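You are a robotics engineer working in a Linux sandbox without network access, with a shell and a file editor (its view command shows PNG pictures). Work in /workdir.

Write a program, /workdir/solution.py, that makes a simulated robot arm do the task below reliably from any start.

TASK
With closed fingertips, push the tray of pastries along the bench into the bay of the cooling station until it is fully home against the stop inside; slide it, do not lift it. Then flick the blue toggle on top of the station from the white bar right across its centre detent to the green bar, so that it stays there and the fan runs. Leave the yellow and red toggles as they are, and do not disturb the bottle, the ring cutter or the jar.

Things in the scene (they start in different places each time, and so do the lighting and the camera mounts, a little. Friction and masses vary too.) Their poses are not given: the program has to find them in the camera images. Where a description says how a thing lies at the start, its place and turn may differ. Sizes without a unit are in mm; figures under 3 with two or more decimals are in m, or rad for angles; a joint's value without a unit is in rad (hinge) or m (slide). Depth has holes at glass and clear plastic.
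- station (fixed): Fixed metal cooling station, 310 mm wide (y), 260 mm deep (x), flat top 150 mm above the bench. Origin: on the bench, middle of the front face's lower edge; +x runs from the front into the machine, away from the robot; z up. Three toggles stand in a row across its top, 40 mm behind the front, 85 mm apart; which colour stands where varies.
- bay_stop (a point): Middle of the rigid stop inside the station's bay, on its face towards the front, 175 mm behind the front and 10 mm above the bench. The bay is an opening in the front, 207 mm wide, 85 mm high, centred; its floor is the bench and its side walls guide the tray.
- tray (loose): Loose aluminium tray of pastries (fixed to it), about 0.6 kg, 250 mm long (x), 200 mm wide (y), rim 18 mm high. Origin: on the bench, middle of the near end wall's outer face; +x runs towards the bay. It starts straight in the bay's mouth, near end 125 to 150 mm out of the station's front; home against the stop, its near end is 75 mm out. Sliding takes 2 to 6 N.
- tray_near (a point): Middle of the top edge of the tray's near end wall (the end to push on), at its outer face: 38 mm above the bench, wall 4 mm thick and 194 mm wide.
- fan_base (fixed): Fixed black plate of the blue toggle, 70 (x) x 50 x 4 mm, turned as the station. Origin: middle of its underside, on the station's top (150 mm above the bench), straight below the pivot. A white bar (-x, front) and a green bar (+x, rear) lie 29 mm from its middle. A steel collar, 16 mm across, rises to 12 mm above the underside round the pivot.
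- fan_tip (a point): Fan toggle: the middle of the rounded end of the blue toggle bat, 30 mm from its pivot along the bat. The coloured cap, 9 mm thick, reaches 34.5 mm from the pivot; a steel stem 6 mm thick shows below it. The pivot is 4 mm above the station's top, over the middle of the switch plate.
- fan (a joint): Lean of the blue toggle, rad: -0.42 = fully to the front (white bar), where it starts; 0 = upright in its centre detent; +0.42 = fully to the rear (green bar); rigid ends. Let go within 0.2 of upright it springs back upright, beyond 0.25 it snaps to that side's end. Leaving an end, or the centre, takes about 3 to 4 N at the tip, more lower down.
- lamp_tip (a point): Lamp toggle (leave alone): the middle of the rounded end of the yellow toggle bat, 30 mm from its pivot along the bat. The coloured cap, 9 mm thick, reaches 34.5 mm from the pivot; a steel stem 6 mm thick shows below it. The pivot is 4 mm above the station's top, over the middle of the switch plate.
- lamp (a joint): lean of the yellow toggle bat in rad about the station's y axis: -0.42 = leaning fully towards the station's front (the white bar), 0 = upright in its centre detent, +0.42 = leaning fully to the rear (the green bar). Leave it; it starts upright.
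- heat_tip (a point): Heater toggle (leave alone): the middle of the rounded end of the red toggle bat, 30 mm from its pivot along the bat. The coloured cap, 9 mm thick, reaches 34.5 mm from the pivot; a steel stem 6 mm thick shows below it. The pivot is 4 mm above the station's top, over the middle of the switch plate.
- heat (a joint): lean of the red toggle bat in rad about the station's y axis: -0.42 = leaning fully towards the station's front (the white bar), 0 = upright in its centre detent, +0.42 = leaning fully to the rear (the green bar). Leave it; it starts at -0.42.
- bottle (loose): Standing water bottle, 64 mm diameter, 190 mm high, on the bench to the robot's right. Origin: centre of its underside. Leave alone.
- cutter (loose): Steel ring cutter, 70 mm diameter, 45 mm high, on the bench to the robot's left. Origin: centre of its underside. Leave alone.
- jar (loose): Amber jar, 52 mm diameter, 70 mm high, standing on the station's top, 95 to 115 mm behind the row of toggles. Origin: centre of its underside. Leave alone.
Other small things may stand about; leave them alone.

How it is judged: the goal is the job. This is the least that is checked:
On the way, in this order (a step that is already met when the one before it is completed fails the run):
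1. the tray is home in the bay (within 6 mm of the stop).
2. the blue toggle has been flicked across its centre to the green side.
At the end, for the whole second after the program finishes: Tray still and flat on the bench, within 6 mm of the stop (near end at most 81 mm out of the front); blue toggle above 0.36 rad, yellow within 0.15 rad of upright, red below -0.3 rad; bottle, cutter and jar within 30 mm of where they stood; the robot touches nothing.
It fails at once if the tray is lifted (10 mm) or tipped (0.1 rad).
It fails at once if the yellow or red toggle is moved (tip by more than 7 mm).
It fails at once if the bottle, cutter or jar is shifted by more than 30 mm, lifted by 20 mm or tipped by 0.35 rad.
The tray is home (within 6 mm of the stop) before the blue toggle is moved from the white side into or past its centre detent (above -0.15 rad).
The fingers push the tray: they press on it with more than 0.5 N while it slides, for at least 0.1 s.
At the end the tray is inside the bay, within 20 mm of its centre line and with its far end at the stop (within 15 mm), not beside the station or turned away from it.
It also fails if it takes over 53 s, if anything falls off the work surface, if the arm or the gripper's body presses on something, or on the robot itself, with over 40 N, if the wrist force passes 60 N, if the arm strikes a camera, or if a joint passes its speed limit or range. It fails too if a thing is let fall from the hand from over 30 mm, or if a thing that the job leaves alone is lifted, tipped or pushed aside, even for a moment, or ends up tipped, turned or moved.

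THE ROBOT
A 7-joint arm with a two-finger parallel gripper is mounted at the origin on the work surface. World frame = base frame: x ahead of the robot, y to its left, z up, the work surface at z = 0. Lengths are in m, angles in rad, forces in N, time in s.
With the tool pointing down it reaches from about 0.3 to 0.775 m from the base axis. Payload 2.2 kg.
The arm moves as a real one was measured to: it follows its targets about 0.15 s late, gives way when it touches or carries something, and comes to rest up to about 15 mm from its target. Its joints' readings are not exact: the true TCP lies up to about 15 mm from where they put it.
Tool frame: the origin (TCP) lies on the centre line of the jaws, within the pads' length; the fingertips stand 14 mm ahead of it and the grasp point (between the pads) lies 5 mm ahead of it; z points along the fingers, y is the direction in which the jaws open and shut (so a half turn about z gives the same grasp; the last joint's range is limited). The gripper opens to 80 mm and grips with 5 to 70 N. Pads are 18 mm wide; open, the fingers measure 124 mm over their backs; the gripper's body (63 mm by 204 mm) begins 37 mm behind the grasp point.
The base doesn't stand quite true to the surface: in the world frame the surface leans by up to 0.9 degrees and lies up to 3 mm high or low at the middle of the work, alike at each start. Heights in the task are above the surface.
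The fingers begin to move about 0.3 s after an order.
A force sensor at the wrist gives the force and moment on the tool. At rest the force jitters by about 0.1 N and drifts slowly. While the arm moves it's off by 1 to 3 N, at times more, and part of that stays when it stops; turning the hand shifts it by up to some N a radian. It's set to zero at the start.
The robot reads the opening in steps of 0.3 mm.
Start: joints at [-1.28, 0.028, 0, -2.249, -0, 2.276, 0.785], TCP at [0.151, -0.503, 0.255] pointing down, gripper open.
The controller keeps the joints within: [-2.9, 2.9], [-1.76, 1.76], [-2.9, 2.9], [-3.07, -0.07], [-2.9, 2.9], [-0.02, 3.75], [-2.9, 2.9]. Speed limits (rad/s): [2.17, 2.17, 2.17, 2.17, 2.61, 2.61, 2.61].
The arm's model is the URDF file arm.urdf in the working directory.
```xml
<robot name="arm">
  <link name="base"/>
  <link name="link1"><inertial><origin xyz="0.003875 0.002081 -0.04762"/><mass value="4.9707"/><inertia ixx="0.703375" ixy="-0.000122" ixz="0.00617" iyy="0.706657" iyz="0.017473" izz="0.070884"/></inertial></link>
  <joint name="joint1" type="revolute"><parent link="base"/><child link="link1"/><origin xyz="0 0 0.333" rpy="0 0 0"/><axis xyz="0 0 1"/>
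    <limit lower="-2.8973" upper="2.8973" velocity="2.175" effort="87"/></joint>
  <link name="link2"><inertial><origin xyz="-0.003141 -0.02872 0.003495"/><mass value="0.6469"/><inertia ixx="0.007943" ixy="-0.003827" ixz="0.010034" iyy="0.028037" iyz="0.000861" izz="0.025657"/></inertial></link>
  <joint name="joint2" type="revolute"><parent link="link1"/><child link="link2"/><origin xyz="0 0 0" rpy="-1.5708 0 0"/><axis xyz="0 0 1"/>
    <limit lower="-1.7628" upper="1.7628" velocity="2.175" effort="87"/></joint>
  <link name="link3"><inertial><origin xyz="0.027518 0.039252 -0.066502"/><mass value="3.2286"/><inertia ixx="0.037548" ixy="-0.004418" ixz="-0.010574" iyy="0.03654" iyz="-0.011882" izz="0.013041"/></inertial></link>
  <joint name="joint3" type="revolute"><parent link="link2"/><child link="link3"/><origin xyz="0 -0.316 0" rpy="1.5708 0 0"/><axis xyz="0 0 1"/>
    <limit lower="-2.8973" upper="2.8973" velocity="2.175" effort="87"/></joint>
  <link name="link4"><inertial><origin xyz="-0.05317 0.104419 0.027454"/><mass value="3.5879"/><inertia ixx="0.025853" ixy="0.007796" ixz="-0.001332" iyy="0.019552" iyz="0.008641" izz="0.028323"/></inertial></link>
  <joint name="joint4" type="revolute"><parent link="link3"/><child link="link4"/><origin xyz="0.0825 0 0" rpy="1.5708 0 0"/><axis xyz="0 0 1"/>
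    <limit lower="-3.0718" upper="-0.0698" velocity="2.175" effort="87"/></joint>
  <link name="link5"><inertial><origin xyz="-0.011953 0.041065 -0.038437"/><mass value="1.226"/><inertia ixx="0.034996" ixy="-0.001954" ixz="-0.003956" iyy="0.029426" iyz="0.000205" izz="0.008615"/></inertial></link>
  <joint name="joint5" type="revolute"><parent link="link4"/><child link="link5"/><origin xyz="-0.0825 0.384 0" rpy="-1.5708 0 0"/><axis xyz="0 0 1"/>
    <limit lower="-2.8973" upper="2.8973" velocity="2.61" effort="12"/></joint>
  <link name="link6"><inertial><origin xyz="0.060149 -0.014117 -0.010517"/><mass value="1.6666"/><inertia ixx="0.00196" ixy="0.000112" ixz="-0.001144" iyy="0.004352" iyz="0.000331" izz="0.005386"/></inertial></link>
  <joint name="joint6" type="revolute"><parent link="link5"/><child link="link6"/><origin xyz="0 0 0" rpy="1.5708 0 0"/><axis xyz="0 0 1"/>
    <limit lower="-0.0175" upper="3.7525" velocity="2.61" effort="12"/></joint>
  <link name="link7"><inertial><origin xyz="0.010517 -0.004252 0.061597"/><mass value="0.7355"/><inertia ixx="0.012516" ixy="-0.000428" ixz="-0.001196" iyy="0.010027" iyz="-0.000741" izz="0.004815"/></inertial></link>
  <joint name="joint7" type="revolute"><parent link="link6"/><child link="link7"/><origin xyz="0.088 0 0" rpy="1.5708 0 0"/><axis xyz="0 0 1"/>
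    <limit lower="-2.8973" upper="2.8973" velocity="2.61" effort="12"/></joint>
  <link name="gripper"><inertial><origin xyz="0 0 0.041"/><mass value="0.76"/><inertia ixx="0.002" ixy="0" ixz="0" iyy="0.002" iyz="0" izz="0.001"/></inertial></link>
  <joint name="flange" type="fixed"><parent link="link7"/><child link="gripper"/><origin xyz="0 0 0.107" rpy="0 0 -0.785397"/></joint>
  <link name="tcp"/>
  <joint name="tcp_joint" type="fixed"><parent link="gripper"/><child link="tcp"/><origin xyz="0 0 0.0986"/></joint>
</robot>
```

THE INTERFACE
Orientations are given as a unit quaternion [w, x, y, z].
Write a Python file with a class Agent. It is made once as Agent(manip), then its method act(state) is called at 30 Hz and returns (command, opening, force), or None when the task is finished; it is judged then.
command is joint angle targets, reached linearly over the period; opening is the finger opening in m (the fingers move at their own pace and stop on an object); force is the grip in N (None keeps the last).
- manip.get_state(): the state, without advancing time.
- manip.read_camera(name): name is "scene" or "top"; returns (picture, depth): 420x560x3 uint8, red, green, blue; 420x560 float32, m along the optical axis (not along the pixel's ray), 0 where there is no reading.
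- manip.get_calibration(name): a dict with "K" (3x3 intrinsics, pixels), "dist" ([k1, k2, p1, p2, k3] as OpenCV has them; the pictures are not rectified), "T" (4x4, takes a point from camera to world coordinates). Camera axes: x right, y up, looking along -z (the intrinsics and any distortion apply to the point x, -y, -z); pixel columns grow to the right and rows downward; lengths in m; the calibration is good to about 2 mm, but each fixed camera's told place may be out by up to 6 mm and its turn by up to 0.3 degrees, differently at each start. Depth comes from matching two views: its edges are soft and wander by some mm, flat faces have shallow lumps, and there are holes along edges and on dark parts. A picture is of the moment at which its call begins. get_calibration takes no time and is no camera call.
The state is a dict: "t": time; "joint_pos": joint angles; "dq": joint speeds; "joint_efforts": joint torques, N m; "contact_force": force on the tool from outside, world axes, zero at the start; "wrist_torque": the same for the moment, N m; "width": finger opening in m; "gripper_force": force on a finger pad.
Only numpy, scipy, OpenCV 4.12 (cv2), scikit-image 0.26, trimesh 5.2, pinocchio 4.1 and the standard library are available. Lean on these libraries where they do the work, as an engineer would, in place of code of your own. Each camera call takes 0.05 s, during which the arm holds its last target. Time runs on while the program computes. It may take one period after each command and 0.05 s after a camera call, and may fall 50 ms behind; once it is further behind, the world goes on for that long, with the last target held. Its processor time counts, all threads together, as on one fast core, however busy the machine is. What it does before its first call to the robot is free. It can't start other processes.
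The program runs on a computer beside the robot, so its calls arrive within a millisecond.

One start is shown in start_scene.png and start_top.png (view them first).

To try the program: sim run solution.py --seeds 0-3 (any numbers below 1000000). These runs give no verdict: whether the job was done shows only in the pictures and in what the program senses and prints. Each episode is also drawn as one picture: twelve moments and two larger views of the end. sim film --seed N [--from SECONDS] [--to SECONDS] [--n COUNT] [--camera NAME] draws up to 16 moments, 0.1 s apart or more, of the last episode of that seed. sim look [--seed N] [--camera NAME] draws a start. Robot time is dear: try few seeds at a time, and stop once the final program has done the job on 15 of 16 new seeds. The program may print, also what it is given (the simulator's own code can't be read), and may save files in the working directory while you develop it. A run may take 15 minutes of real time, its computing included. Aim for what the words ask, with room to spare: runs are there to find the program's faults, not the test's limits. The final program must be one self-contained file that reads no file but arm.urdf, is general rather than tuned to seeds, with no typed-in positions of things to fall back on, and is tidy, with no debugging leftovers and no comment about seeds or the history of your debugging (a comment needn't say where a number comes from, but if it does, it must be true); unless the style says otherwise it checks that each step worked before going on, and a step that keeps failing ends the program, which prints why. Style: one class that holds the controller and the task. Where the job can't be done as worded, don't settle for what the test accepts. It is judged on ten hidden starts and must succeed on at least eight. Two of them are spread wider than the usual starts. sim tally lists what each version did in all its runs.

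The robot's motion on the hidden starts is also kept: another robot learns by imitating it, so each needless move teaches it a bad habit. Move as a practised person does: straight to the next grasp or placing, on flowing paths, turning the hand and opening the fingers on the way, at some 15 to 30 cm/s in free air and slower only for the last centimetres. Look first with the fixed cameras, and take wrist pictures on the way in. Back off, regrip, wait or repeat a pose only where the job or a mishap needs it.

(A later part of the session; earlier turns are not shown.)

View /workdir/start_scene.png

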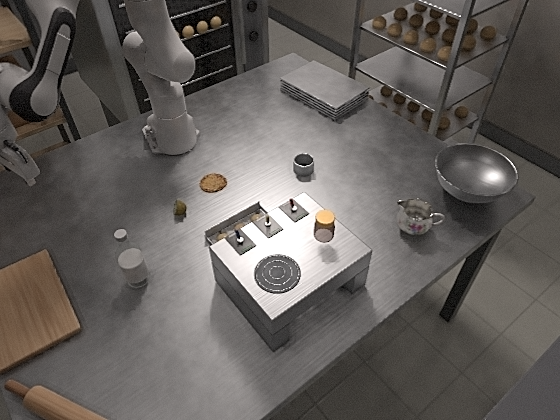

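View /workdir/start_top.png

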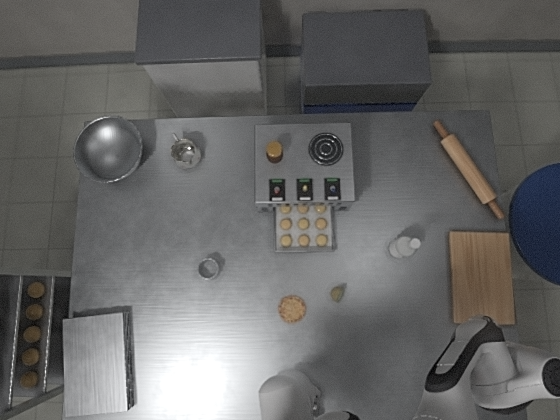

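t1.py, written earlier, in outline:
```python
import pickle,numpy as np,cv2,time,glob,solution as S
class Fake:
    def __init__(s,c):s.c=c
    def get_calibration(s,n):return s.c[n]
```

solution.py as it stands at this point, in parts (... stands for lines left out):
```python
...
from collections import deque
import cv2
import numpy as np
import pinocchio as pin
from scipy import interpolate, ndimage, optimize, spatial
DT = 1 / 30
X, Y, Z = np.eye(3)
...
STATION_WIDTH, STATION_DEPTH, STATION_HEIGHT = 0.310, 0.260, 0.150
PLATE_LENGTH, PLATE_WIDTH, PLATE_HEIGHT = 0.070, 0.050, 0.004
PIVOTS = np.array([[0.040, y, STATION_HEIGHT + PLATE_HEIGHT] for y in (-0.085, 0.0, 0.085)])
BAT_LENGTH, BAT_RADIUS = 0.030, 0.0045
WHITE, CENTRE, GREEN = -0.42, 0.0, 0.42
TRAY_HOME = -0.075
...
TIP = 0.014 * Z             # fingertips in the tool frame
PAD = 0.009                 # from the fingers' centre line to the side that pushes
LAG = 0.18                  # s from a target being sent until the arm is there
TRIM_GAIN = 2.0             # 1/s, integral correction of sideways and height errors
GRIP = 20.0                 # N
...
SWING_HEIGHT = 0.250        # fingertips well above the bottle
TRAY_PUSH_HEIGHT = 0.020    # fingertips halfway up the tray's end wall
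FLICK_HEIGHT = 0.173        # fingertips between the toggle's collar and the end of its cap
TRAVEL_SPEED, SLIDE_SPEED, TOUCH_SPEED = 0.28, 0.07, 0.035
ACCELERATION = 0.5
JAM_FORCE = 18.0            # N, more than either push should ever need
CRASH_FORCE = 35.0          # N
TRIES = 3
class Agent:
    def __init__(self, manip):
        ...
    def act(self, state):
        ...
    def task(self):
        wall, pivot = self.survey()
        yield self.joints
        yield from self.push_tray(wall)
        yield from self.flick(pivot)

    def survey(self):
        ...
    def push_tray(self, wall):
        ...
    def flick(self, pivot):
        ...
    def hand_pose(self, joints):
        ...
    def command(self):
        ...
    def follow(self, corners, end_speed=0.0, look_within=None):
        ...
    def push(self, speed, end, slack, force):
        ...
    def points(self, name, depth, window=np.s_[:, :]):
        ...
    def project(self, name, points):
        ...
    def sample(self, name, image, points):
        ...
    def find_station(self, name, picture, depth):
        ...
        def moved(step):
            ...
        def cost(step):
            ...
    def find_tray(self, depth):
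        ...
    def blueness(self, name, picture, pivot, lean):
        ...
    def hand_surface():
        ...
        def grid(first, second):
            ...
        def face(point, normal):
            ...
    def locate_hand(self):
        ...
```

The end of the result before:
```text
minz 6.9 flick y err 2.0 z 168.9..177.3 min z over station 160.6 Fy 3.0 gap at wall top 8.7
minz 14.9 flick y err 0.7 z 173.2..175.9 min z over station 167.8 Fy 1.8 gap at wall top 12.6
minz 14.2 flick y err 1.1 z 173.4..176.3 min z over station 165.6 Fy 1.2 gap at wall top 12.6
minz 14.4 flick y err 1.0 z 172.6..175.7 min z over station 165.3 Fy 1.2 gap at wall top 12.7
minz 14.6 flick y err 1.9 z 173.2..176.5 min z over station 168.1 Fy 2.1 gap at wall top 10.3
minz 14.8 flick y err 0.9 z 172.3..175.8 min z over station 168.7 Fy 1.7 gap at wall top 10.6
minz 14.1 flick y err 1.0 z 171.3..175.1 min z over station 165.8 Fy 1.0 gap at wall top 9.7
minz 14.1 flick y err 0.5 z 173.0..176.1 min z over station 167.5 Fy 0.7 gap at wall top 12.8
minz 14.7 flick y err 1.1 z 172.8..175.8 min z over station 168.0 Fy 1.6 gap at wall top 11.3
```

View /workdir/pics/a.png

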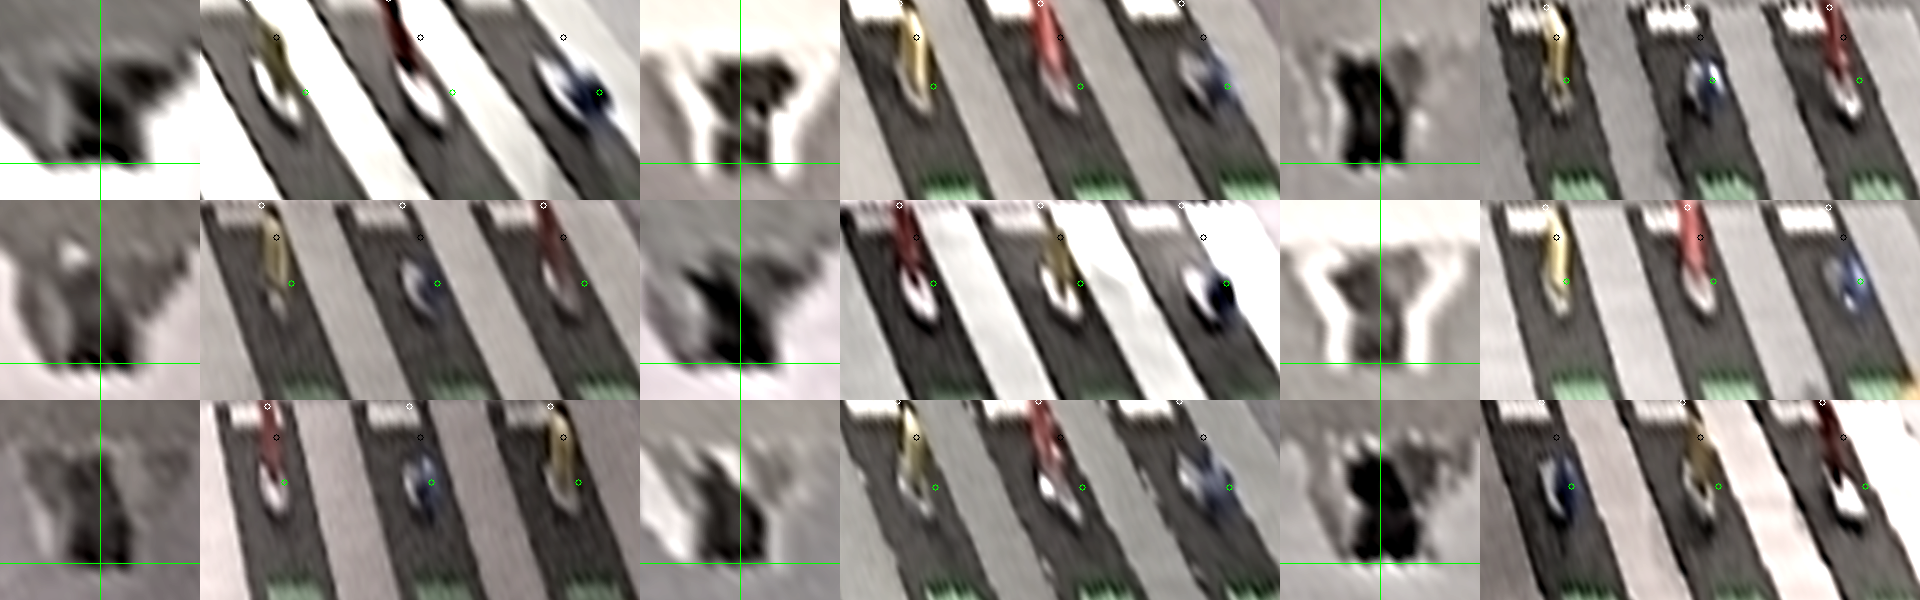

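```bash
cd /workdir; sed -i 's/^        yield self.joints$/        yield self.joints               # hold for one period, to start from a fresh state/' solution.py
cat solution.py dbg_tail.py > dbg.py; cat >> dbg.py <<'E'
_B=Agent
class Agent(_B):
    n=0
    def locate_hand(s):
        ok=_B.locate_hand(s);s.n+=1
        if s.n==1:s.offset[0]-=.010
        if s.n==3:s.offset[1]+=.028
        return ok
E
sim run dbg.py --seeds 0; cat solution.py
```

```text
seed 0: ran (16.46 s, 0.23 s of it while the program computed)
  peaks (forces smoothed over 0.04 s; joint_speed as a share of its limit): {'wrist_N': 24.85, 'joint_speed': 0.53}
  printed:
    station [ 0.571 -0.012  0.006] -0.196 wall -0.128 y -0.085
    hand 2.96 True [-11.6   3.6   5.4]
    push 5.47 past end mm -7.9 True
    hand 6.21 True [-13.    4.    7.8]
    push 7.53 past end mm 0.7 True
    hand 8.96 True [-13.7   3.1   4. ]
    push 10.84 past end mm 10.5 False
    hand 12.29 True [-13.7   4.8   3.2]
    push 14.21 past end mm -1.6 True
    done: the tray is home and the blue toggle is on green
    lean [np.float32(-0.011), np.float32(-0.009), np.float32(0.016)]
seed 0 drawn, picture: /workdir/pics/film_22_0.png
1 run
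"""Push the tray home into the cooling station, then flick the blue toggle to green.

The fixed cameras find the station, the tray and the blue toggle. The scene camera also
measures the hand on its way in, so that the errors of camera and arm cancel. Both pushes
end by feel. Paths are those of the fingertips, in the station's frame.
"""
from collections import deque

import cv2
import numpy as np
import pinocchio as pin
from scipy import interpolate, ndimage, optimize, spatial

DT = 1 / 30
X, Y, Z = np.eye(3)

# Station and tray (m, rad), in the station's frame.
STATION_WIDTH, STATION_DEPTH, STATION_HEIGHT = 0.310, 0.260, 0.150
PLATE_LENGTH, PLATE_WIDTH, PLATE_HEIGHT = 0.070, 0.050, 0.004
PIVOTS = np.array([[0.040, y, STATION_HEIGHT + PLATE_HEIGHT] for y in (-0.085, 0.0, 0.085)])
BAT_LENGTH, BAT_RADIUS = 0.030, 0.0045
WHITE, CENTRE, GREEN = -0.42, 0.0, 0.42
TRAY_HOME = -0.075

# Hand and arm.
TIP = 0.014 * Z             # fingertips in the tool frame
PAD = 0.009                 # from the fingers' centre line to the side that pushes
LAG = 0.18                  # s from a target being sent until the arm is there
TRIM_GAIN = 2.0             # 1/s, integral correction of sideways and height errors
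GRIP = 20.0                 # N

# Motion.
SWING_HEIGHT = 0.250        # fingertips well above the bottle
TRAY_PUSH_HEIGHT = 0.020    # fingertips halfway up the tray's end wall
FLICK_HEIGHT = 0.173        # fingertips between the toggle's collar and the end of its cap
TRAVEL_SPEED, SLIDE_SPEED, TOUCH_SPEED = 0.28, 0.07, 0.035
ACCELERATION = 0.5
JAM_FORCE = 18.0            # N, more than either push should ever need
CRASH_FORCE = 35.0          # N
TRIES = 3


class Agent:
    def __init__(self, manip):
        self.model = pin.buildModelFromUrdf("arm.urdf")
        self.data = self.model.createData()
        self.tcp = self.model.getFrameId("tcp")
        pixels = np.dstack(np.meshgrid(np.arange(560.0), np.arange(420.0)))
        self.manip = manip
        self.cameras = {}
        for name in ("scene", "top"):
            camera = dict(manip.get_calibration(name))
            flat = cv2.undistortPoints(pixels.reshape(-1, 1, 2), camera["K"], camera["dist"])
            camera["rays"] = np.dstack([flat.reshape(420, 560, 2), np.ones((420, 560))])
            # OpenCV camera axes; find_station() moves this pose into the station's frame.
            camera["pose"] = pin.SE3(camera["T"] @ np.diag([1.0, -1.0, -1.0, 1.0]))
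            self.cameras[name] = camera
        self.hand_points, self.hand_normals = self.hand_surface()

        self.state = manip.get_state()
        self.joints = np.array(self.state["joint_pos"])
        self.station = None             # pose in the world, as the scene camera sees it
        self.goal = None                # where the fingertips are meant to be
        self.yaw = None
        self.offset = np.zeros(3)       # seen fingertips minus those of the joint readings
        self.sighted = X + Y + Z        # the axes of the offset that the camera sets
        self.shift = np.zeros(3)        # the part of the offset blended into the motion so far
        self.trim = np.zeros(3)
        self.sent = deque(maxlen=12)    # recent (time, x, y, z) aims
        self.forces = deque(maxlen=6)   # recent forces against the push
        self.steps = self.task()

    def act(self, state):
        self.state = state
        try:
            return next(self.steps), 0.0, GRIP
        except StopIteration:
            print("done: the tray is home and the blue toggle is on green")
        except RuntimeError as problem:
            print("stopped:", problem)
        return None

    # ---------------------------------------------------------------- the task

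    def task(self):
        wall, pivot = self.survey()
        yield self.joints               # hold for one period, to start from a fresh state
        yield from self.push_tray(wall)
        yield from self.flick(pivot)

    def survey(self):
        """Fix the station's frame; return the x of the tray's near wall and the blue pivot."""
        for _ in range(TRIES):
            views = {name: self.manip.read_camera(name) for name in self.cameras}
            try:
                stations = {name: self.find_station(name, *views[name]) for name in views}
                break
            except RuntimeError as error:
                problem = error
        else:
            raise problem
        for name, camera in self.cameras.items():
            camera["pose"] = stations[name].actInv(camera["pose"])
        self.station = stations["scene"]
        hand = self.hand_pose(self.joints)
        self.goal = hand.act(TIP)
        self.yaw = np.arctan2(hand.rotation[1, 0], hand.rotation[0, 0])

        blue = [sum(self.blueness(name, views[name][0], pivot, WHITE) for name in views)
                for pivot in PIVOTS]
        if max(blue) - np.median(blue) < 0.03:
            raise RuntimeError("no toggle is clearly the blue one")
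        return self.find_tray(views["top"][1]), PIVOTS[np.argmax(blue)]

    def push_tray(self, wall):
        """Swing in above the bottle, drop behind the tray and slide it to the stop."""
        x, z = wall - PAD, TRAY_PUSH_HEIGHT
        above = np.array([x - 0.045, 0, SWING_HEIGHT])
        # A corner on the circle about the arm's base keeps the swing from passing close to it.
        first, last = self.station.act(self.goal), self.station.act(above)
        sweep = np.arctan2(first[1], first[0]) - np.arctan2(last[1], last[0])
        swing = self.station.actInv(pin.exp3(Z * sweep / 3) @ last)
        yield from self.follow([swing, above, [x - 0.04, 0, 0.12], [x - 0.04, 0, z + 0.012],
                                [x - 0.028, 0, z], [x - 0.012, 0, z]],
                               end_speed=SLIDE_SPEED, look_within=0.17)
        home = TRAY_HOME - PAD
        for _ in range(TRIES):
            reached, blocked = yield from self.push(SLIDE_SPEED, home, slack=0.006, force=8.0)
            if blocked and abs(reached - home) < 0.006:
                # The stop gives x more exactly than the camera does.
                self.offset[0] += home - reached
                self.sighted = Y + Z
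                return
            yield from self.follow([[reached - 0.035, 0, z]])
            self.locate_hand()
        raise RuntimeError(f"the tray does not seat: its end is {-reached - PAD:.3f} m out")

    def flick(self, pivot):
        """Rise in front of the station, push the blue toggle over, lift away and look."""
        x, y, z = pivot[0] - PAD, pivot[1], FLICK_HEIGHT
        # The fingers come off the tray before they rise, or friction would lift it.
        clear, low = TRAY_HOME - PAD - 0.022, TRAY_PUSH_HEIGHT
        way = [[clear + 0.008, 0, low], [clear, 0, low + 0.004], [clear, 0, 0.07],
               [clear + 0.01, 0.7 * y, z], [x - 0.075, y, z]]
        # A finger's edge touches the bat here when that leans fully to the green bar.
        over = x + (z - pivot[2]) * np.tan(GREEN) - BAT_RADIUS / np.cos(GREEN)
        for _ in range(TRIES):
            yield from self.follow(way + [[x - 0.045, y, z], [x - 0.028, y, z]],
                                   end_speed=TOUCH_SPEED, look_within=0.07)
            reached, blocked = yield from self.push(TOUCH_SPEED, over, slack=0.004, force=6.0)
            yield from self.follow([[reached - 0.012, y, z], [reached - 0.025, y, z + 0.01],
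                                    [reached - 0.045, y, z + 0.055]])
            picture, _ = self.manip.read_camera("scene")
            white, centre, green = (self.blueness("scene", picture, pivot, lean)
                                    for lean in (WHITE, CENTRE, GREEN))
            # Where the toggle's end was felt, it is enough that the picture does not disagree.
            felt = blocked and abs(reached - over) < 0.004
            if green - max(white, centre) > (-0.015 if felt else 0.015):
                return
            way = [[x - 0.09, y, z + 0.04], [x - 0.09, y, z]]
        raise RuntimeError("the blue toggle does not stay at the green bar")

    # ---------------------------------------------------------------- moving

    def hand_pose(self, joints):
        """The tool frame in the station's frame, going by joint angles alone."""
        pin.framesForwardKinematics(self.model, self.data, np.asarray(joints))
        return self.station.actInv(self.data.oMf[self.tcp])

    def command(self):
        """Joint targets that bring the fingertips to the goal, the hand pointing down."""
        now = self.state["t"]
        if np.linalg.norm(self.state["contact_force"]) > CRASH_FORCE:
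            raise RuntimeError("the hand has run into something")
        self.forces.append(-self.station.rotation[:, 0] @ self.state["contact_force"])
        self.shift += 0.2 * (self.offset - self.shift)
        aim = self.goal - self.shift
        self.sent.append([now, *aim])
        times, *aims = np.transpose(self.sent)
        due = np.array([np.interp(now - LAG, times, axis) for axis in aims])
        error = due - self.hand_pose(self.state["joint_pos"]).act(TIP)
        # Only in slow, level motion is the error a steady one. Along x, the direction of both
        # pushes, the arm is left to give way.
        if np.ptp(aims[1:], axis=1).max() < 0.012:
            self.trim = np.clip(self.trim + TRIM_GAIN * DT * error * (Y + Z), -0.015, 0.015)

        turn = pin.rpy.rpyToMatrix(np.pi, 0.0, self.yaw)
        target = pin.SE3(turn, aim + self.trim - turn @ TIP)
        for _ in range(2):
            jacobian = pin.computeFrameJacobian(self.model, self.data, self.joints, self.tcp, pin.LOCAL)
            miss = pin.log6(self.hand_pose(self.joints).actInv(target)).vector
            # Joint 3 stays at zero, which keeps the elbow up.
            step = np.linalg.solve(np.vstack([jacobian, np.eye(7)[2]]), np.r_[miss, -self.joints[2]])
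            self.joints = np.clip(self.joints + step, self.model.lowerPositionLimit + 0.03,
                                  self.model.upperPositionLimit - 0.03)
        return self.joints

    def follow(self, corners, end_speed=0.0, look_within=None):
        """Move on a spline guided by the corners, squaring the hand to the station.

        The hand is measured in passing when look_within metres of the way remain.
        """
        corners = np.vstack([self.goal, corners])
        degree = min(3, len(corners) - 1)
        knots = np.pad(np.linspace(0, 1, len(corners) - degree + 1), degree, mode="edge")
        path = interpolate.BSpline(knots, corners, degree)(np.sin(np.linspace(0, np.pi / 2, 200)) ** 2)
        chords = np.diff(path, axis=0)
        lengths = np.linalg.norm(chords, axis=1)
        way = np.r_[0, np.cumsum(lengths)]
        bend = np.linalg.norm(np.diff(chords / lengths[:, None], axis=0), axis=1) / lengths[1:]
        limit = np.r_[0, np.minimum(TRAVEL_SPEED ** 2, ACCELERATION / (bend + 1e-6)), end_speed ** 2]
        speed = np.sqrt((limit + 2 * ACCELERATION * abs(way[:, None] - way)).min(axis=1))
        times = np.r_[0, np.cumsum(2 * lengths / (speed[1:] + speed[:-1]))]

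        start, yaw, looks = self.state["t"], self.yaw, 0
        while True:
            elapsed = self.state["t"] - start + DT
            gone = np.interp(elapsed, times, way)
            self.goal = np.array([np.interp(gone, way, axis) for axis in path.T])
            self.yaw = yaw * (1 - min(1.0, gone / way[-1] / 0.75))
            yield self.command()
            if elapsed >= times[-1]:
                return
            if look_within and way[-1] - gone < look_within:
                looks += 1
                if self.locate_hand():
                    look_within = None
                elif looks == TRIES:
                    raise RuntimeError("the scene camera cannot make out the hand")

    def push(self, speed, end, slack, force):
        """Push along x until a stop expected at x = end resists with this force.

        Returns the x that the fingers reached and whether something blocked them.
        """
        unloaded = np.median(self.forces)
        while True:
            reached = (self.hand_pose(self.state["joint_pos"]).act(TIP) + self.offset)[0]
            load = min(self.forces[-1], self.forces[-2]) - unloaded
            if load > (force if reached > end - slack else JAM_FORCE):
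                return reached, True
            if reached > end + 0.010 or self.goal[0] > end + 0.050:
                return reached, False
            self.goal = self.goal + X * DT * np.interp(end - reached, [0.015, 0.030], [TOUCH_SPEED, speed])
            yield self.command()

    # ---------------------------------------------------------------- seeing

    def points(self, name, depth, window=np.s_[:, :]):
        """The depth image as points; NaN where there is no reading."""
        camera = self.cameras[name]
        depth = np.where(depth[window] > 0, depth[window], np.nan)
        pose = camera["pose"]
        return (camera["rays"][window] * depth[..., None]) @ pose.rotation.T + pose.translation

    def project(self, name, points):
        """Pixel column and row of each point."""
        camera = self.cameras[name]
        local = (points.reshape(-1, 3) - camera["pose"].translation) @ camera["pose"].rotation
        pixels, _ = cv2.projectPoints(local, np.zeros(3), np.zeros(3), camera["K"], camera["dist"])
        return pixels.reshape(*points.shape[:-1], 2)

    def sample(self, name, image, points):
        """Values of a one-channel image where the points appear."""
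        pixels = self.project(name, points)
        return ndimage.map_coordinates(image, [pixels[..., 1], pixels[..., 0]], order=1)

    def find_station(self, name, picture, depth):
        """The station's pose in the world as this camera sees it."""
        cloud = self.points(name, depth)
        ahead = (cloud[..., 0] > 0.2) & (cloud[..., 0] < 1.1) & (abs(cloud[..., 1]) < 0.55)
        bench = cloud[ahead & (abs(cloud[..., 2]) < 0.03)][::8]
        for tolerance in (0.012, 0.006, 0.004):
            plane = np.linalg.lstsq(np.c_[bench[:, :2], np.ones(len(bench))], bench[:, 2])[0]
            bench = bench[abs(bench[:, :2] @ plane[:2] + plane[2] - bench[:, 2]) < tolerance]
        level = pin.SE3(pin.exp3(np.array([plane[1], -plane[0], 0.0])), plane[2] * Z)
        cloud = (cloud - level.translation) @ level.rotation

        # The outline of the flat top gives a first pose.
        flat = ahead & (abs(cloud[..., 2] - STATION_HEIGHT) < 0.01)
        labels, count = ndimage.label(ndimage.binary_opening(flat))
        if not count:
            raise RuntimeError(f"the {name} camera does not see the station")
        top = cloud[labels == np.bincount(labels[labels > 0]).argmax()]
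        middle, size, angle = cv2.minAreaRect(top[:, :2].astype(np.float32))
        if not np.allclose(sorted(size), (STATION_DEPTH, STATION_WIDTH), atol=0.03):
            raise RuntimeError(f"what the {name} camera sees is not the station's size")
        turn = pin.exp3(((np.radians(angle) + np.pi / 4) % (np.pi / 2) - np.pi / 4) * Z)
        origin = np.r_[middle, 0.0] - turn @ X * STATION_DEPTH / 2
        local = (top - origin) @ turn
        near_plates = (abs(local[:, 0] - 0.055) < 0.04) & (abs(local[:, 1]) < 0.135)
        origin[2] = np.percentile(local[near_plates, 2], 35) - STATION_HEIGHT
        rough = level * pin.SE3(turn, origin)

        # The side and rear edges of the three black plates make it exact.
        along = np.linspace(-0.4, 0.4, 9)[:, None]
        edges = np.vstack([along * PLATE_LENGTH * X + Y * PLATE_WIDTH / 2,
                           along * PLATE_LENGTH * X - Y * PLATE_WIDTH / 2,
                           along * PLATE_WIDTH * Y + X * PLATE_LENGTH / 2])
        outward = 0.002 * np.repeat([Y, -Y, X], len(along), axis=0)
        edges = PIVOTS[:, None] - Z * PLATE_HEIGHT / 2 + edges
        probes = np.stack([edges + outward, edges - outward])
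        grey = cv2.GaussianBlur(picture.mean(axis=2, dtype=np.float32), (0, 0), 0.8)

        def moved(step):
            return rough * pin.SE3(pin.exp3(step[2] * Z), np.r_[step[:2], 0.0])

        def cost(step):
            pose = moved(step)
            outside, inside = self.sample(name, grey, probes @ pose.rotation.T + pose.translation)
            return np.mean((inside - outside) / (inside + outside + 1))

        shifts = np.linspace(-0.008, 0.008, 5)
        guess = min((np.array([x, y, 0.0]) for x in shifts for y in shifts), key=cost)
        simplex = guess + np.vstack([np.zeros(3), np.diag([0.002, 0.002, 0.015])])
        fit = optimize.minimize(cost, guess, method="Nelder-Mead",
                                options={"initial_simplex": simplex, "xatol": 2e-4, "fatol": 1e-3})
        if fit.fun > -0.05:
            raise RuntimeError(f"the {name} camera does not see the toggles' plates")
        return moved(fit.x)

    def find_tray(self, depth):
        """x of the outer face of the tray's near wall: the first ridge as wide as the tray."""
        cloud = self.points("top", depth)
        x, y, z = cloud[(abs(cloud[..., 1]) < 0.085) & (abs(cloud[..., 0] + 0.14) < 0.09)].T
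        places = np.arange(-0.21, -0.07, 0.002)
        heights = np.array([np.percentile(z[abs(x - place) < 0.003], 20) for place in places])
        heights -= np.median(heights[:10])
        if heights.max() < 0.007:
            raise RuntimeError("no tray is seen in the bay's mouth")
        return places[np.argmax(heights > 0.6 * heights.max())]

    def blueness(self, name, picture, pivot, lean):
        """How blue the picture is where the cap of a toggle with this lean would be."""
        red, green, blue = np.moveaxis(picture.astype(np.float32), 2, 0)
        blue_share = (blue - np.maximum(red, green)) / (red + green + blue + 60)
        cap = pivot + np.outer(np.linspace(0.8, 1.05, 4) * BAT_LENGTH, [np.sin(lean), 0, np.cos(lean)])
        across = np.outer([-0.002, 0.0, 0.002], Y)[:, None]
        return self.sample(name, blue_share, cap + across).mean(axis=1).max()

    @staticmethod
    def hand_surface():
        """Points and normals, in the tool frame, of four faces that the scene camera sees."""
        def grid(first, second):
            return [axis.ravel() for axis in np.meshgrid(np.linspace(*first), np.linspace(*second))]

        def face(point, normal):
            return np.transpose(np.broadcast_arrays(*point, *normal))

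        angle, z = grid((-0.6, 1.2, 8), (-0.205, -0.150, 6))
        wrist = face((0.004 + 0.0415 * np.cos(angle), 0.003 + 0.0415 * np.sin(angle), z),
                     (np.cos(angle), np.sin(angle), 0))
        y, z = grid((-0.075, 0.075, 12), (-0.070, -0.045, 3))
        front = face((0.017, y, z), X)
        x, z = grid((-0.010, 0.005, 3), (-0.075, -0.050, 4))
        end = face((x, 0.097, z), Y)
        x, y = grid((-0.012, 0.015, 5), (0.054, 0.076, 5))
        shoulder = face((x, y, -0.1325 + 0.37 * (y - 0.060)), (0, 0.347, -0.938))
        return np.hsplit(np.vstack([wrist, front, end, shoulder]), 2)

    def locate_hand(self):
        """Measure the offset of the hand by point-to-plane matching; False if it fits badly."""
        hand = self.hand_pose(self.manip.get_state()["joint_pos"])
        _, depth = self.manip.read_camera("scene")
        points = self.hand_points @ hand.rotation.T + hand.translation
        normals = self.hand_normals @ hand.rotation.T
        pixels = self.project("scene", points).astype(int)
        (left, top), (right, bottom) = np.maximum(pixels.min(axis=0) - 20, 0), pixels.max(axis=0) + 20
        cloud = self.points("scene", depth, np.s_[top:bottom, left:right]).reshape(-1, 3)
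        cloud = cloud[np.isfinite(cloud[:, 0])]
        if len(cloud) < len(points):
            return False
        tree = spatial.cKDTree(cloud)
        offset = self.offset.copy()
        for scale in np.geomspace(0.03, 0.004, 15):
            distance, nearest = tree.query(points + offset)
            gap = np.sum((cloud[nearest] - points - offset) * normals, axis=1)
            weight = 1 / (1 + (distance / scale) ** 2)
            offset += np.linalg.lstsq(normals * weight[:, None], gap * weight)[0]
        if np.mean(distance < 0.005) < 0.75 or np.linalg.norm(offset) > 0.04:
            return False
        self.offset += self.sighted * (offset - self.offset)
        return True
```

```bash
cd /workdir; sed -i 's/find_station() moves this pose/survey() moves this pose/' solution.py
sed -e 's/^        if np.mean(distance < 0.005)/        print("inl %.2f"%np.mean(distance<.005),end=" ")\n&/' -e 's/^        if fit.fun > -0.05/        print("con %.2f"%fit.fun,np.round(sorted(size),3),end=" ")\n&/' solution.py > sm.py
cat > t6.py <<'E'
import pickle,glob,numpy as np,sm as S
from t1 import Fake
for f in sorted(glob.glob('data/r_*')):
    R=pickle.load(open(f,'rb'));a=S.Agent(Fake(R['cams']));a.station=R['station']
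    for k in(0,1):a.find_station(*R['shots'][k][:3])
    for n in a.cameras:a.cameras[n]['pose']=R['cams'][n]['pose']
    for k,off in R['ev']:
        n,im,d,st=R['shots'][k];a.manip.get_state=lambda:st;a.manip.read_camera=lambda n:(im,d);a.locate_hand()
    print()
E
python t6.py
```

```text
con -0.27 [0.261 0.315] con -0.19 [0.261 0.305] inl 0.93 inl 0.93 
con -0.19 [0.265 0.318] con -0.20 [0.262 0.305] inl 0.96 inl 0.97 
con -0.25 [0.267 0.312] con -0.19 [0.262 0.31 ] inl 0.97 inl 0.98 
con -0.24 [0.268 0.315] con -0.17 [0.261 0.302] inl 0.98 inl 0.96 
con -0.28 [0.264 0.313] con -0.20 [0.259 0.301] inl 0.98 inl 0.96 
con -0.22 [0.261 0.312] con -0.22 [0.26  0.306] inl 0.95 inl 0.98 
con -0.26 [0.265 0.315] con -0.22 [0.261 0.306] inl 0.93 inl 0.99 
con -0.19 [0.264 0.316] con -0.25 [0.26  0.307] inl 0.93 inl 0.93 
con -0.32 [0.263 0.312] con -0.22 [0.264 0.306] inl 0.94 inl 0.98 
con -0.25 [0.269 0.316] con -0.24 [0.262 0.309] inl 0.98 inl 0.95 inl 0.96 inl 0.97
```

```bash
cd /workdir; sim run solution.py --seeds 100-107
```

```text
seed 100: ran (11.45 s, 0.23 s of it while the program computed)
  peaks (forces smoothed over 0.04 s; joint_speed as a share of its limit): {'wrist_N': 15.55, 'joint_speed': 0.45}
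  printed:
    done: the tray is home and the blue toggle is on green
seed 101: ran (10.55 s, 0.1 s of it while the program computed)
  peaks (forces smoothed over 0.04 s; joint_speed as a share of its limit): {'wrist_N': 14.3, 'joint_speed': 0.41}
  printed:
    done: the tray is home and the blue toggle is on green
seed 102: ran (10.93 s, 0.32 s of it while the program computed)
  peaks (forces smoothed over 0.04 s; joint_speed as a share of its limit): {'wrist_N': 13.74, 'joint_speed': 0.54}
  printed:
    done: the tray is home and the blue toggle is on green
seed 103: ran (10.07 s, 0.26 s of it while the program computed)
  peaks (forces smoothed over 0.04 s; joint_speed as a share of its limit): {'wrist_N': 14.09, 'joint_speed': 0.49}
  printed:
    done: the tray is home and the blue toggle is on green
seed 104: ran (10.75 s)
  peaks (forces smoothed over 0.04 s; joint_speed as a share of its limit): {'wrist_N': 12.76, 'joint_speed': 0.49}
  printed:
    done: the tray is home and the blue toggle is on green
seed 105: ran (10.82 s)
  peaks (forces smoothed over 0.04 s; joint_speed as a share of its limit): {'wrist_N': 11.64, 'joint_speed': 0.53}
  printed:
    done: the tray is home and the blue toggle is on green
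seed 106: ran (10.52 s)
  peaks (forces smoothed over 0.04 s; joint_speed as a share of its limit): {'wrist_N': 15.45, 'joint_speed': 0.55}
  printed:
    done: the tray is home and the blue toggle is on green
seed 107: ran (10.91 s, 0.23 s of it while the program computed)
  peaks (forces smoothed over 0.04 s; joint_speed as a share of its limit): {'wrist_N': 14.26, 'joint_speed': 0.43}
  printed:
    done: the tray is home and the blue toggle is on green
seed 100 drawn, picture: /workdir/pics/film_30_100.png
seed 101 drawn, picture: /workdir/pics/film_30_101.png
seed 102 drawn, picture: /workdir/pics/film_30_102.png
seed 103 drawn, picture: /workdir/pics/film_30_103.png
seed 104 drawn, picture: /workdir/pics/film_30_104.png
seed 105 drawn, picture: /workdir/pics/film_30_105.png
seed 106 drawn, picture: /workdir/pics/film_30_106.png
seed 107 drawn, picture: /workdir/pics/film_30_107.png
8 run
```

```bash
cd /workdir; sim run solution.py --seeds 108-115 | grep -v drawn; sim tally
python - <<'E'
import cv2,glob,numpy as np
fs=sorted(glob.glob('pics/film_*_1[01][0-9].png'),key=lambda f:f[-7:])
for j in(0,1):
    T=[]
    for f in fs[8*j:8*j+8]:
        im=cv2.imread(f);t=np.hstack([im[775:1025,190:490],im[815:1065,690:1040]]);cv2.putText(t,f[-7:-4],(5,20),0,.7,(0,255,255),2);T.append(t)
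    cv2.imwrite(f'pics/e{j}.png',cv2.resize(np.vstack([np.hstack(T[i:i+2]) for i in range(0,8,2)]),None,fx=1.5,fy=1.5,interpolation=cv2.INTER_CUBIC))
E
```

View /workdir/pics/e0.png

View /workdir/pics/e1.png

```text
seed 108: ran (10.84 s, 0.26 s of it while the program computed)
  peaks (forces smoothed over 0.04 s; joint_speed as a share of its limit): {'wrist_N': 14.83, 'joint_speed': 0.47}
  printed:
    done: the tray is home and the blue toggle is on green
seed 109: ran (11.22 s)
  peaks (forces smoothed over 0.04 s; joint_speed as a share of its limit): {'wrist_N': 13.75, 'joint_speed': 0.42}
  printed:
    done: the tray is home and the blue toggle is on green
seed 110: ran (11.21 s, 0.26 s of it while the program computed)
  peaks (forces smoothed over 0.04 s; joint_speed as a share of its limit): {'wrist_N': 14.0, 'joint_speed': 0.44}
  printed:
    done: the tray is home and the blue toggle is on green
seed 111: ran (10.83 s, 0.25 s of it while the program computed)
  peaks (forces smoothed over 0.04 s; joint_speed as a share of its limit): {'wrist_N': 12.95, 'joint_speed': 0.51}
  printed:
    done: the tray is home and the blue toggle is on green
seed 112: ran (11.09 s, 0.07 s of it while the program computed)
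  peaks (forces smoothed over 0.04 s; joint_speed as a share of its limit): {'wrist_N': 15.68, 'joint_speed': 0.47}
  printed:
    done: the tray is home and the blue toggle is on green
seed 113: ran (10.47 s, 0.22 s of it while the program computed)
  peaks (forces smoothed over 0.04 s; joint_speed as a share of its limit): {'wrist_N': 15.97, 'joint_speed': 0.52}
  printed:
    done: the tray is home and the blue toggle is on green
seed 114: ran (10.81 s, 0.19 s of it while the program computed)
  peaks (forces smoothed over 0.04 s; joint_speed as a share of its limit): {'wrist_N': 13.48, 'joint_speed': 0.49}
  printed:
    done: the tray is home and the blue toggle is on green
seed 115: ran (10.93 s, 0.18 s of it while the program computed)
  peaks (forces smoothed over 0.04 s; joint_speed as a share of its limit): {'wrist_N': 15.03, 'joint_speed': 0.46}
  printed:
    done: the tray is home and the blue toggle is on green
8 run
version 1, grab.py: 2 runs, on seeds 0-1; peak wrist force 0 N, highest fall 0 mm, largest shift of a thing to be left alone 0 mm
version 2, grab.py: 8 runs, on seeds 2-9; peak wrist force 0 N, highest fall 0 mm, largest shift of a thing to be left alone 0 mm
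version 3, explore.py: 1 runs, on seeds 0; peak wrist force 17 N, highest fall 0 mm, largest shift of a thing to be left alone 0 mm
version 4, dbg.py: 1 runs, on seeds 1; peak wrist force 49 N, highest fall 0 mm, largest shift of a thing to be left alone 0 mm
version 5, dbg.py: 1 runs, on seeds 1; peak wrist force 16 N, highest fall 0 mm, largest shift of a thing to be left alone 0 mm
version 6, dbg.py: 2 runs, on seeds 2-3; peak wrist force 23 N, highest fall 0 mm, largest shift of a thing to be left alone 0 mm
version 7, dbg.py: 6 runs, on seeds 4-9; peak wrist force 15 N, highest fall 0 mm, largest shift of a thing to be left alone 0 mm
version 8, dbg.py: 1 runs, on seeds 0; peak wrist force 25 N, highest fall 0 mm, largest shift of a thing to be left alone 0 mm
version 9, solution.py as it stands: 16 runs, on seeds 100-115; peak wrist force 16 N, highest fall 0 mm, largest shift of a thing to be left alone 0 mm
```

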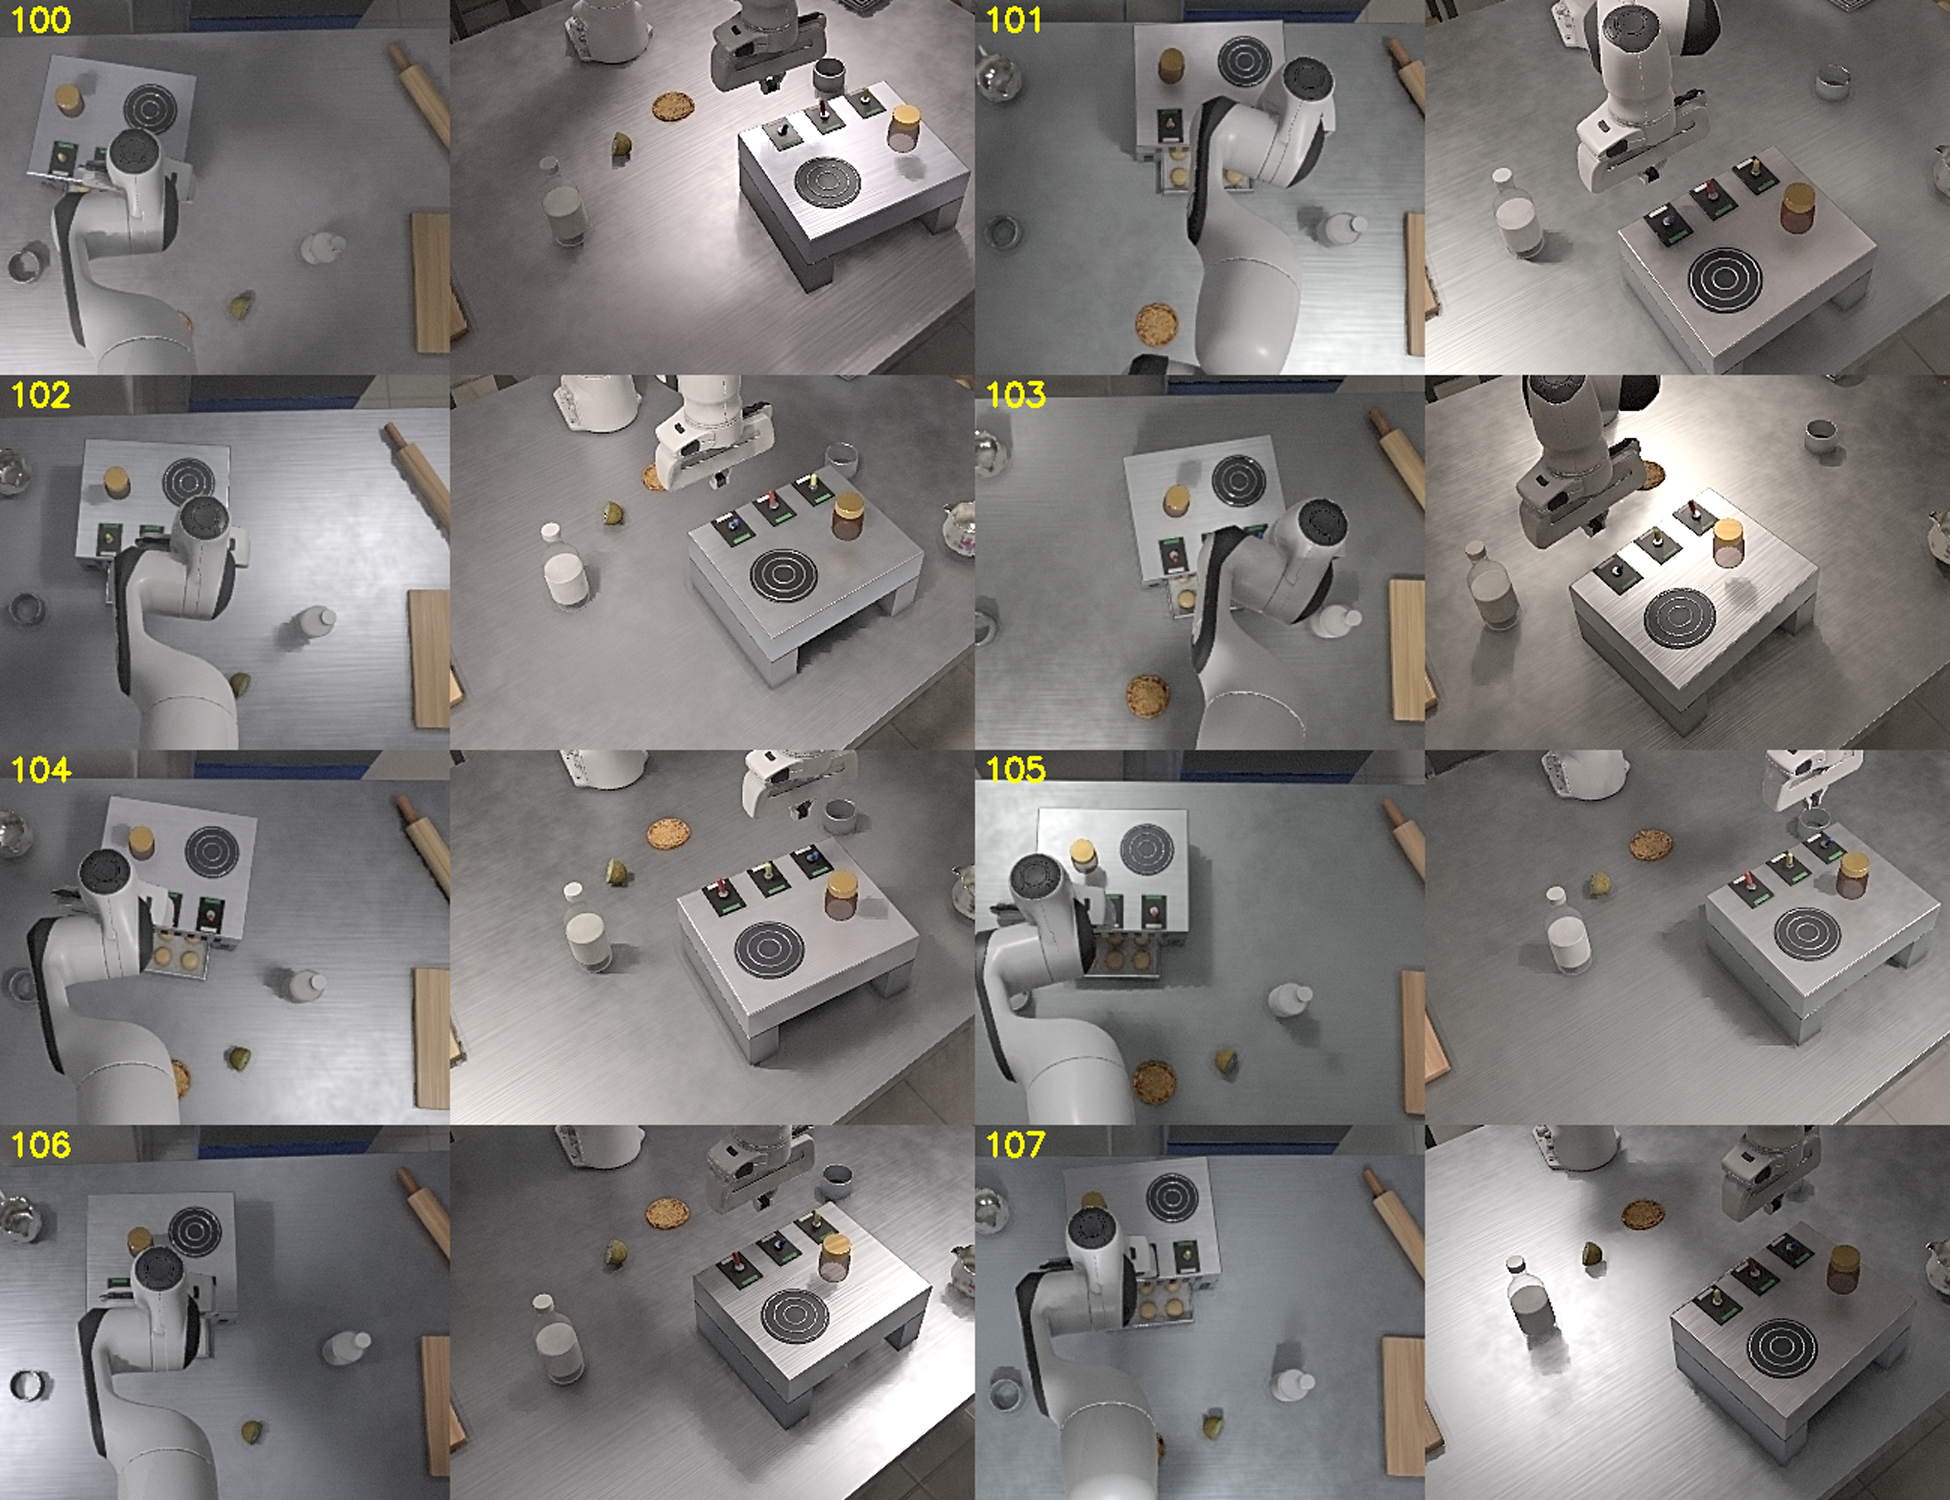

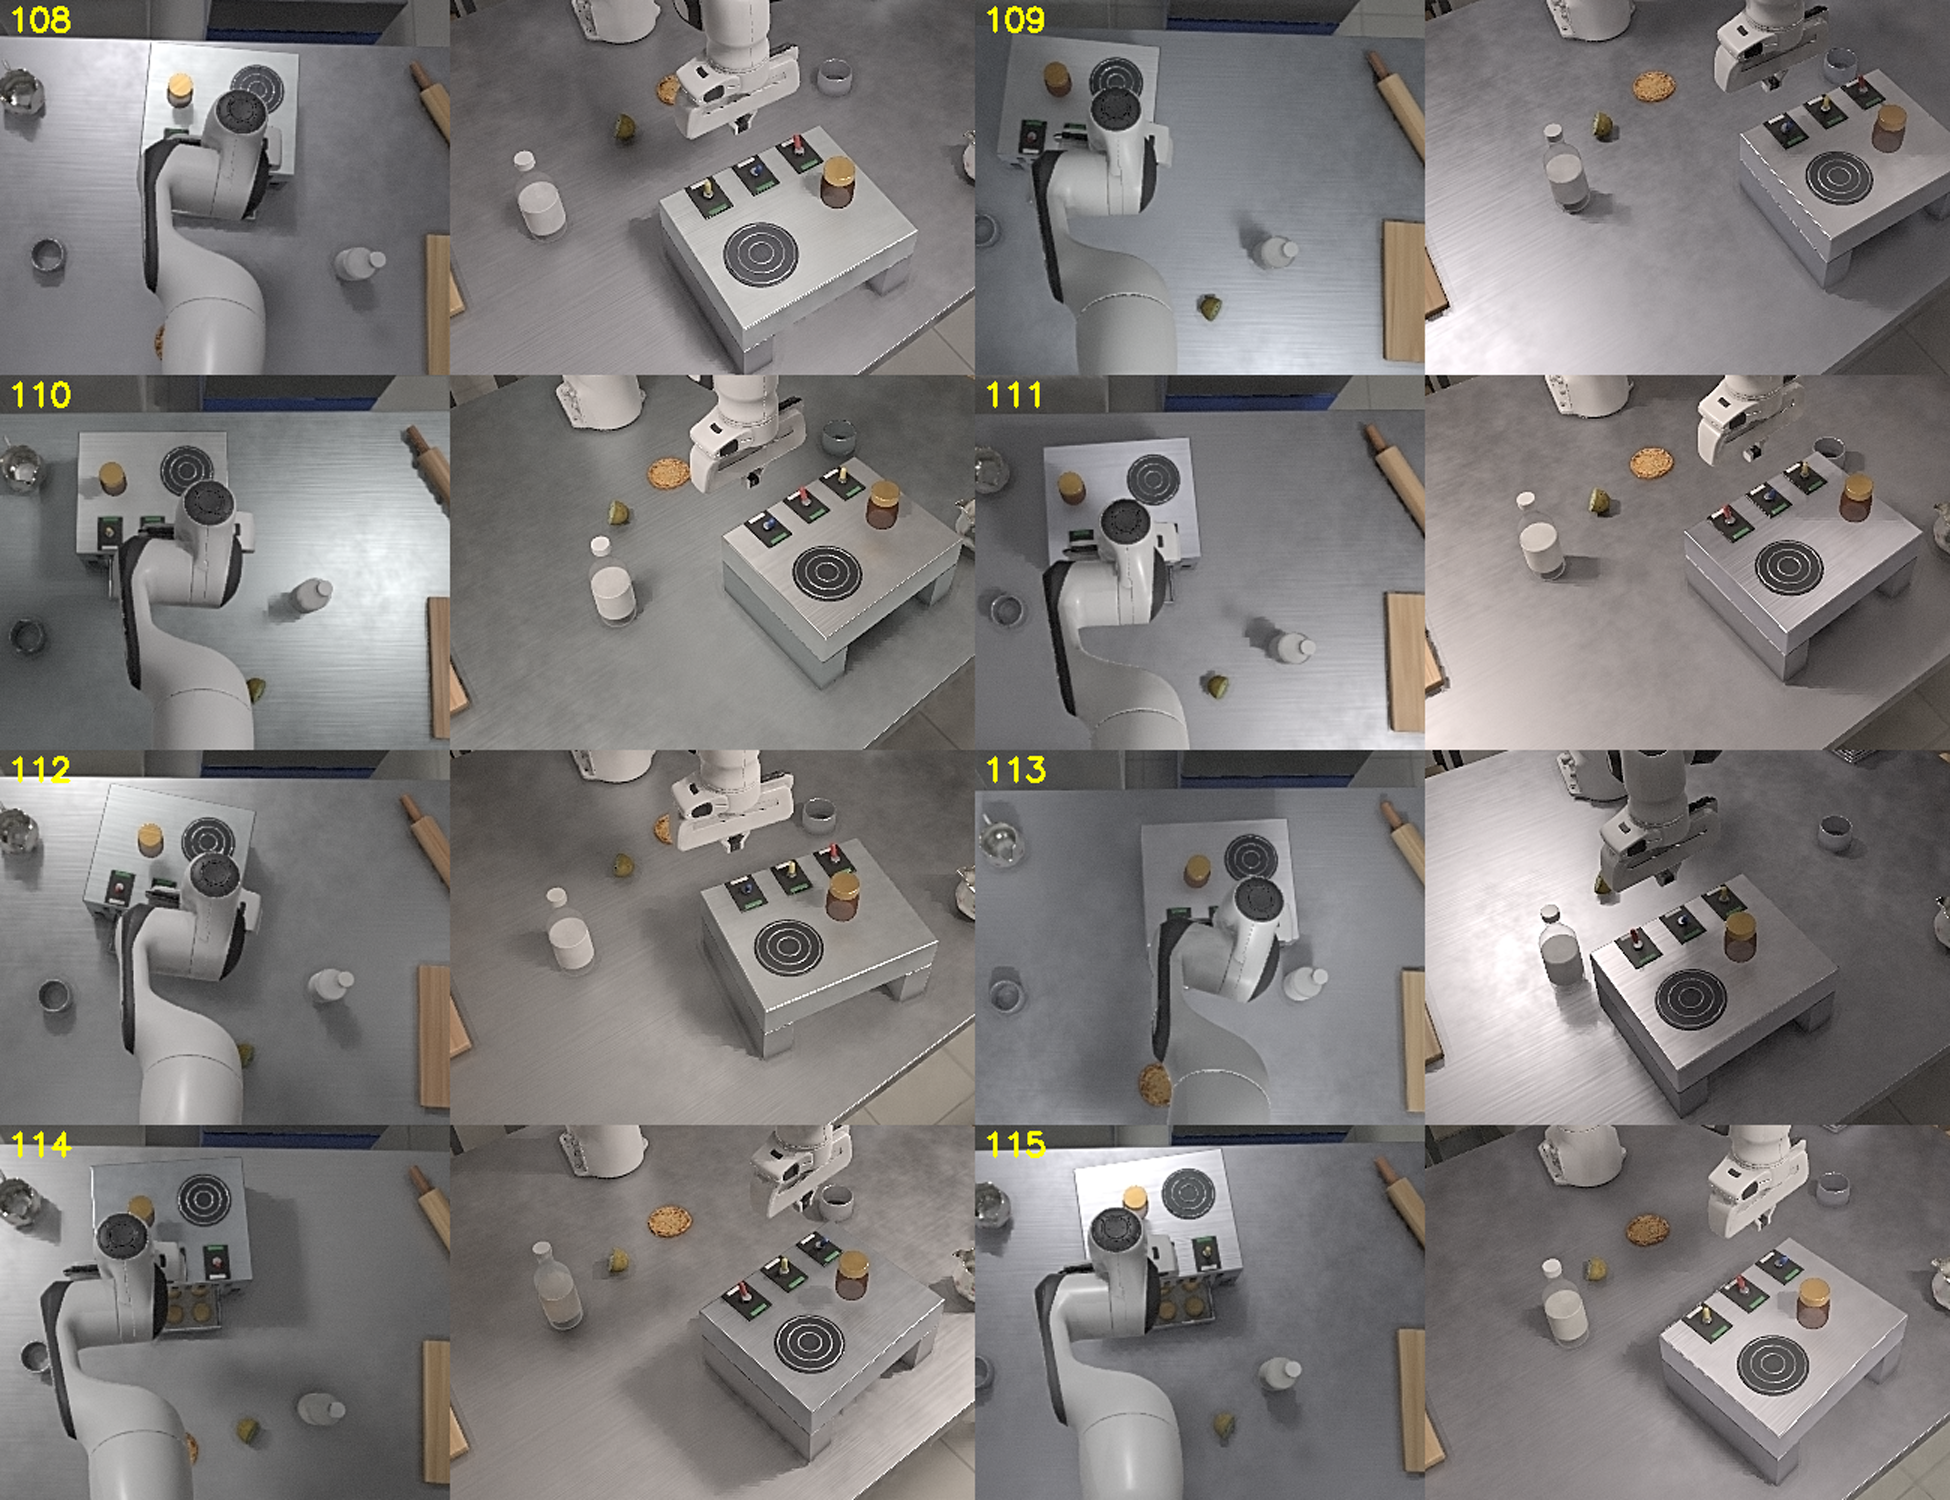

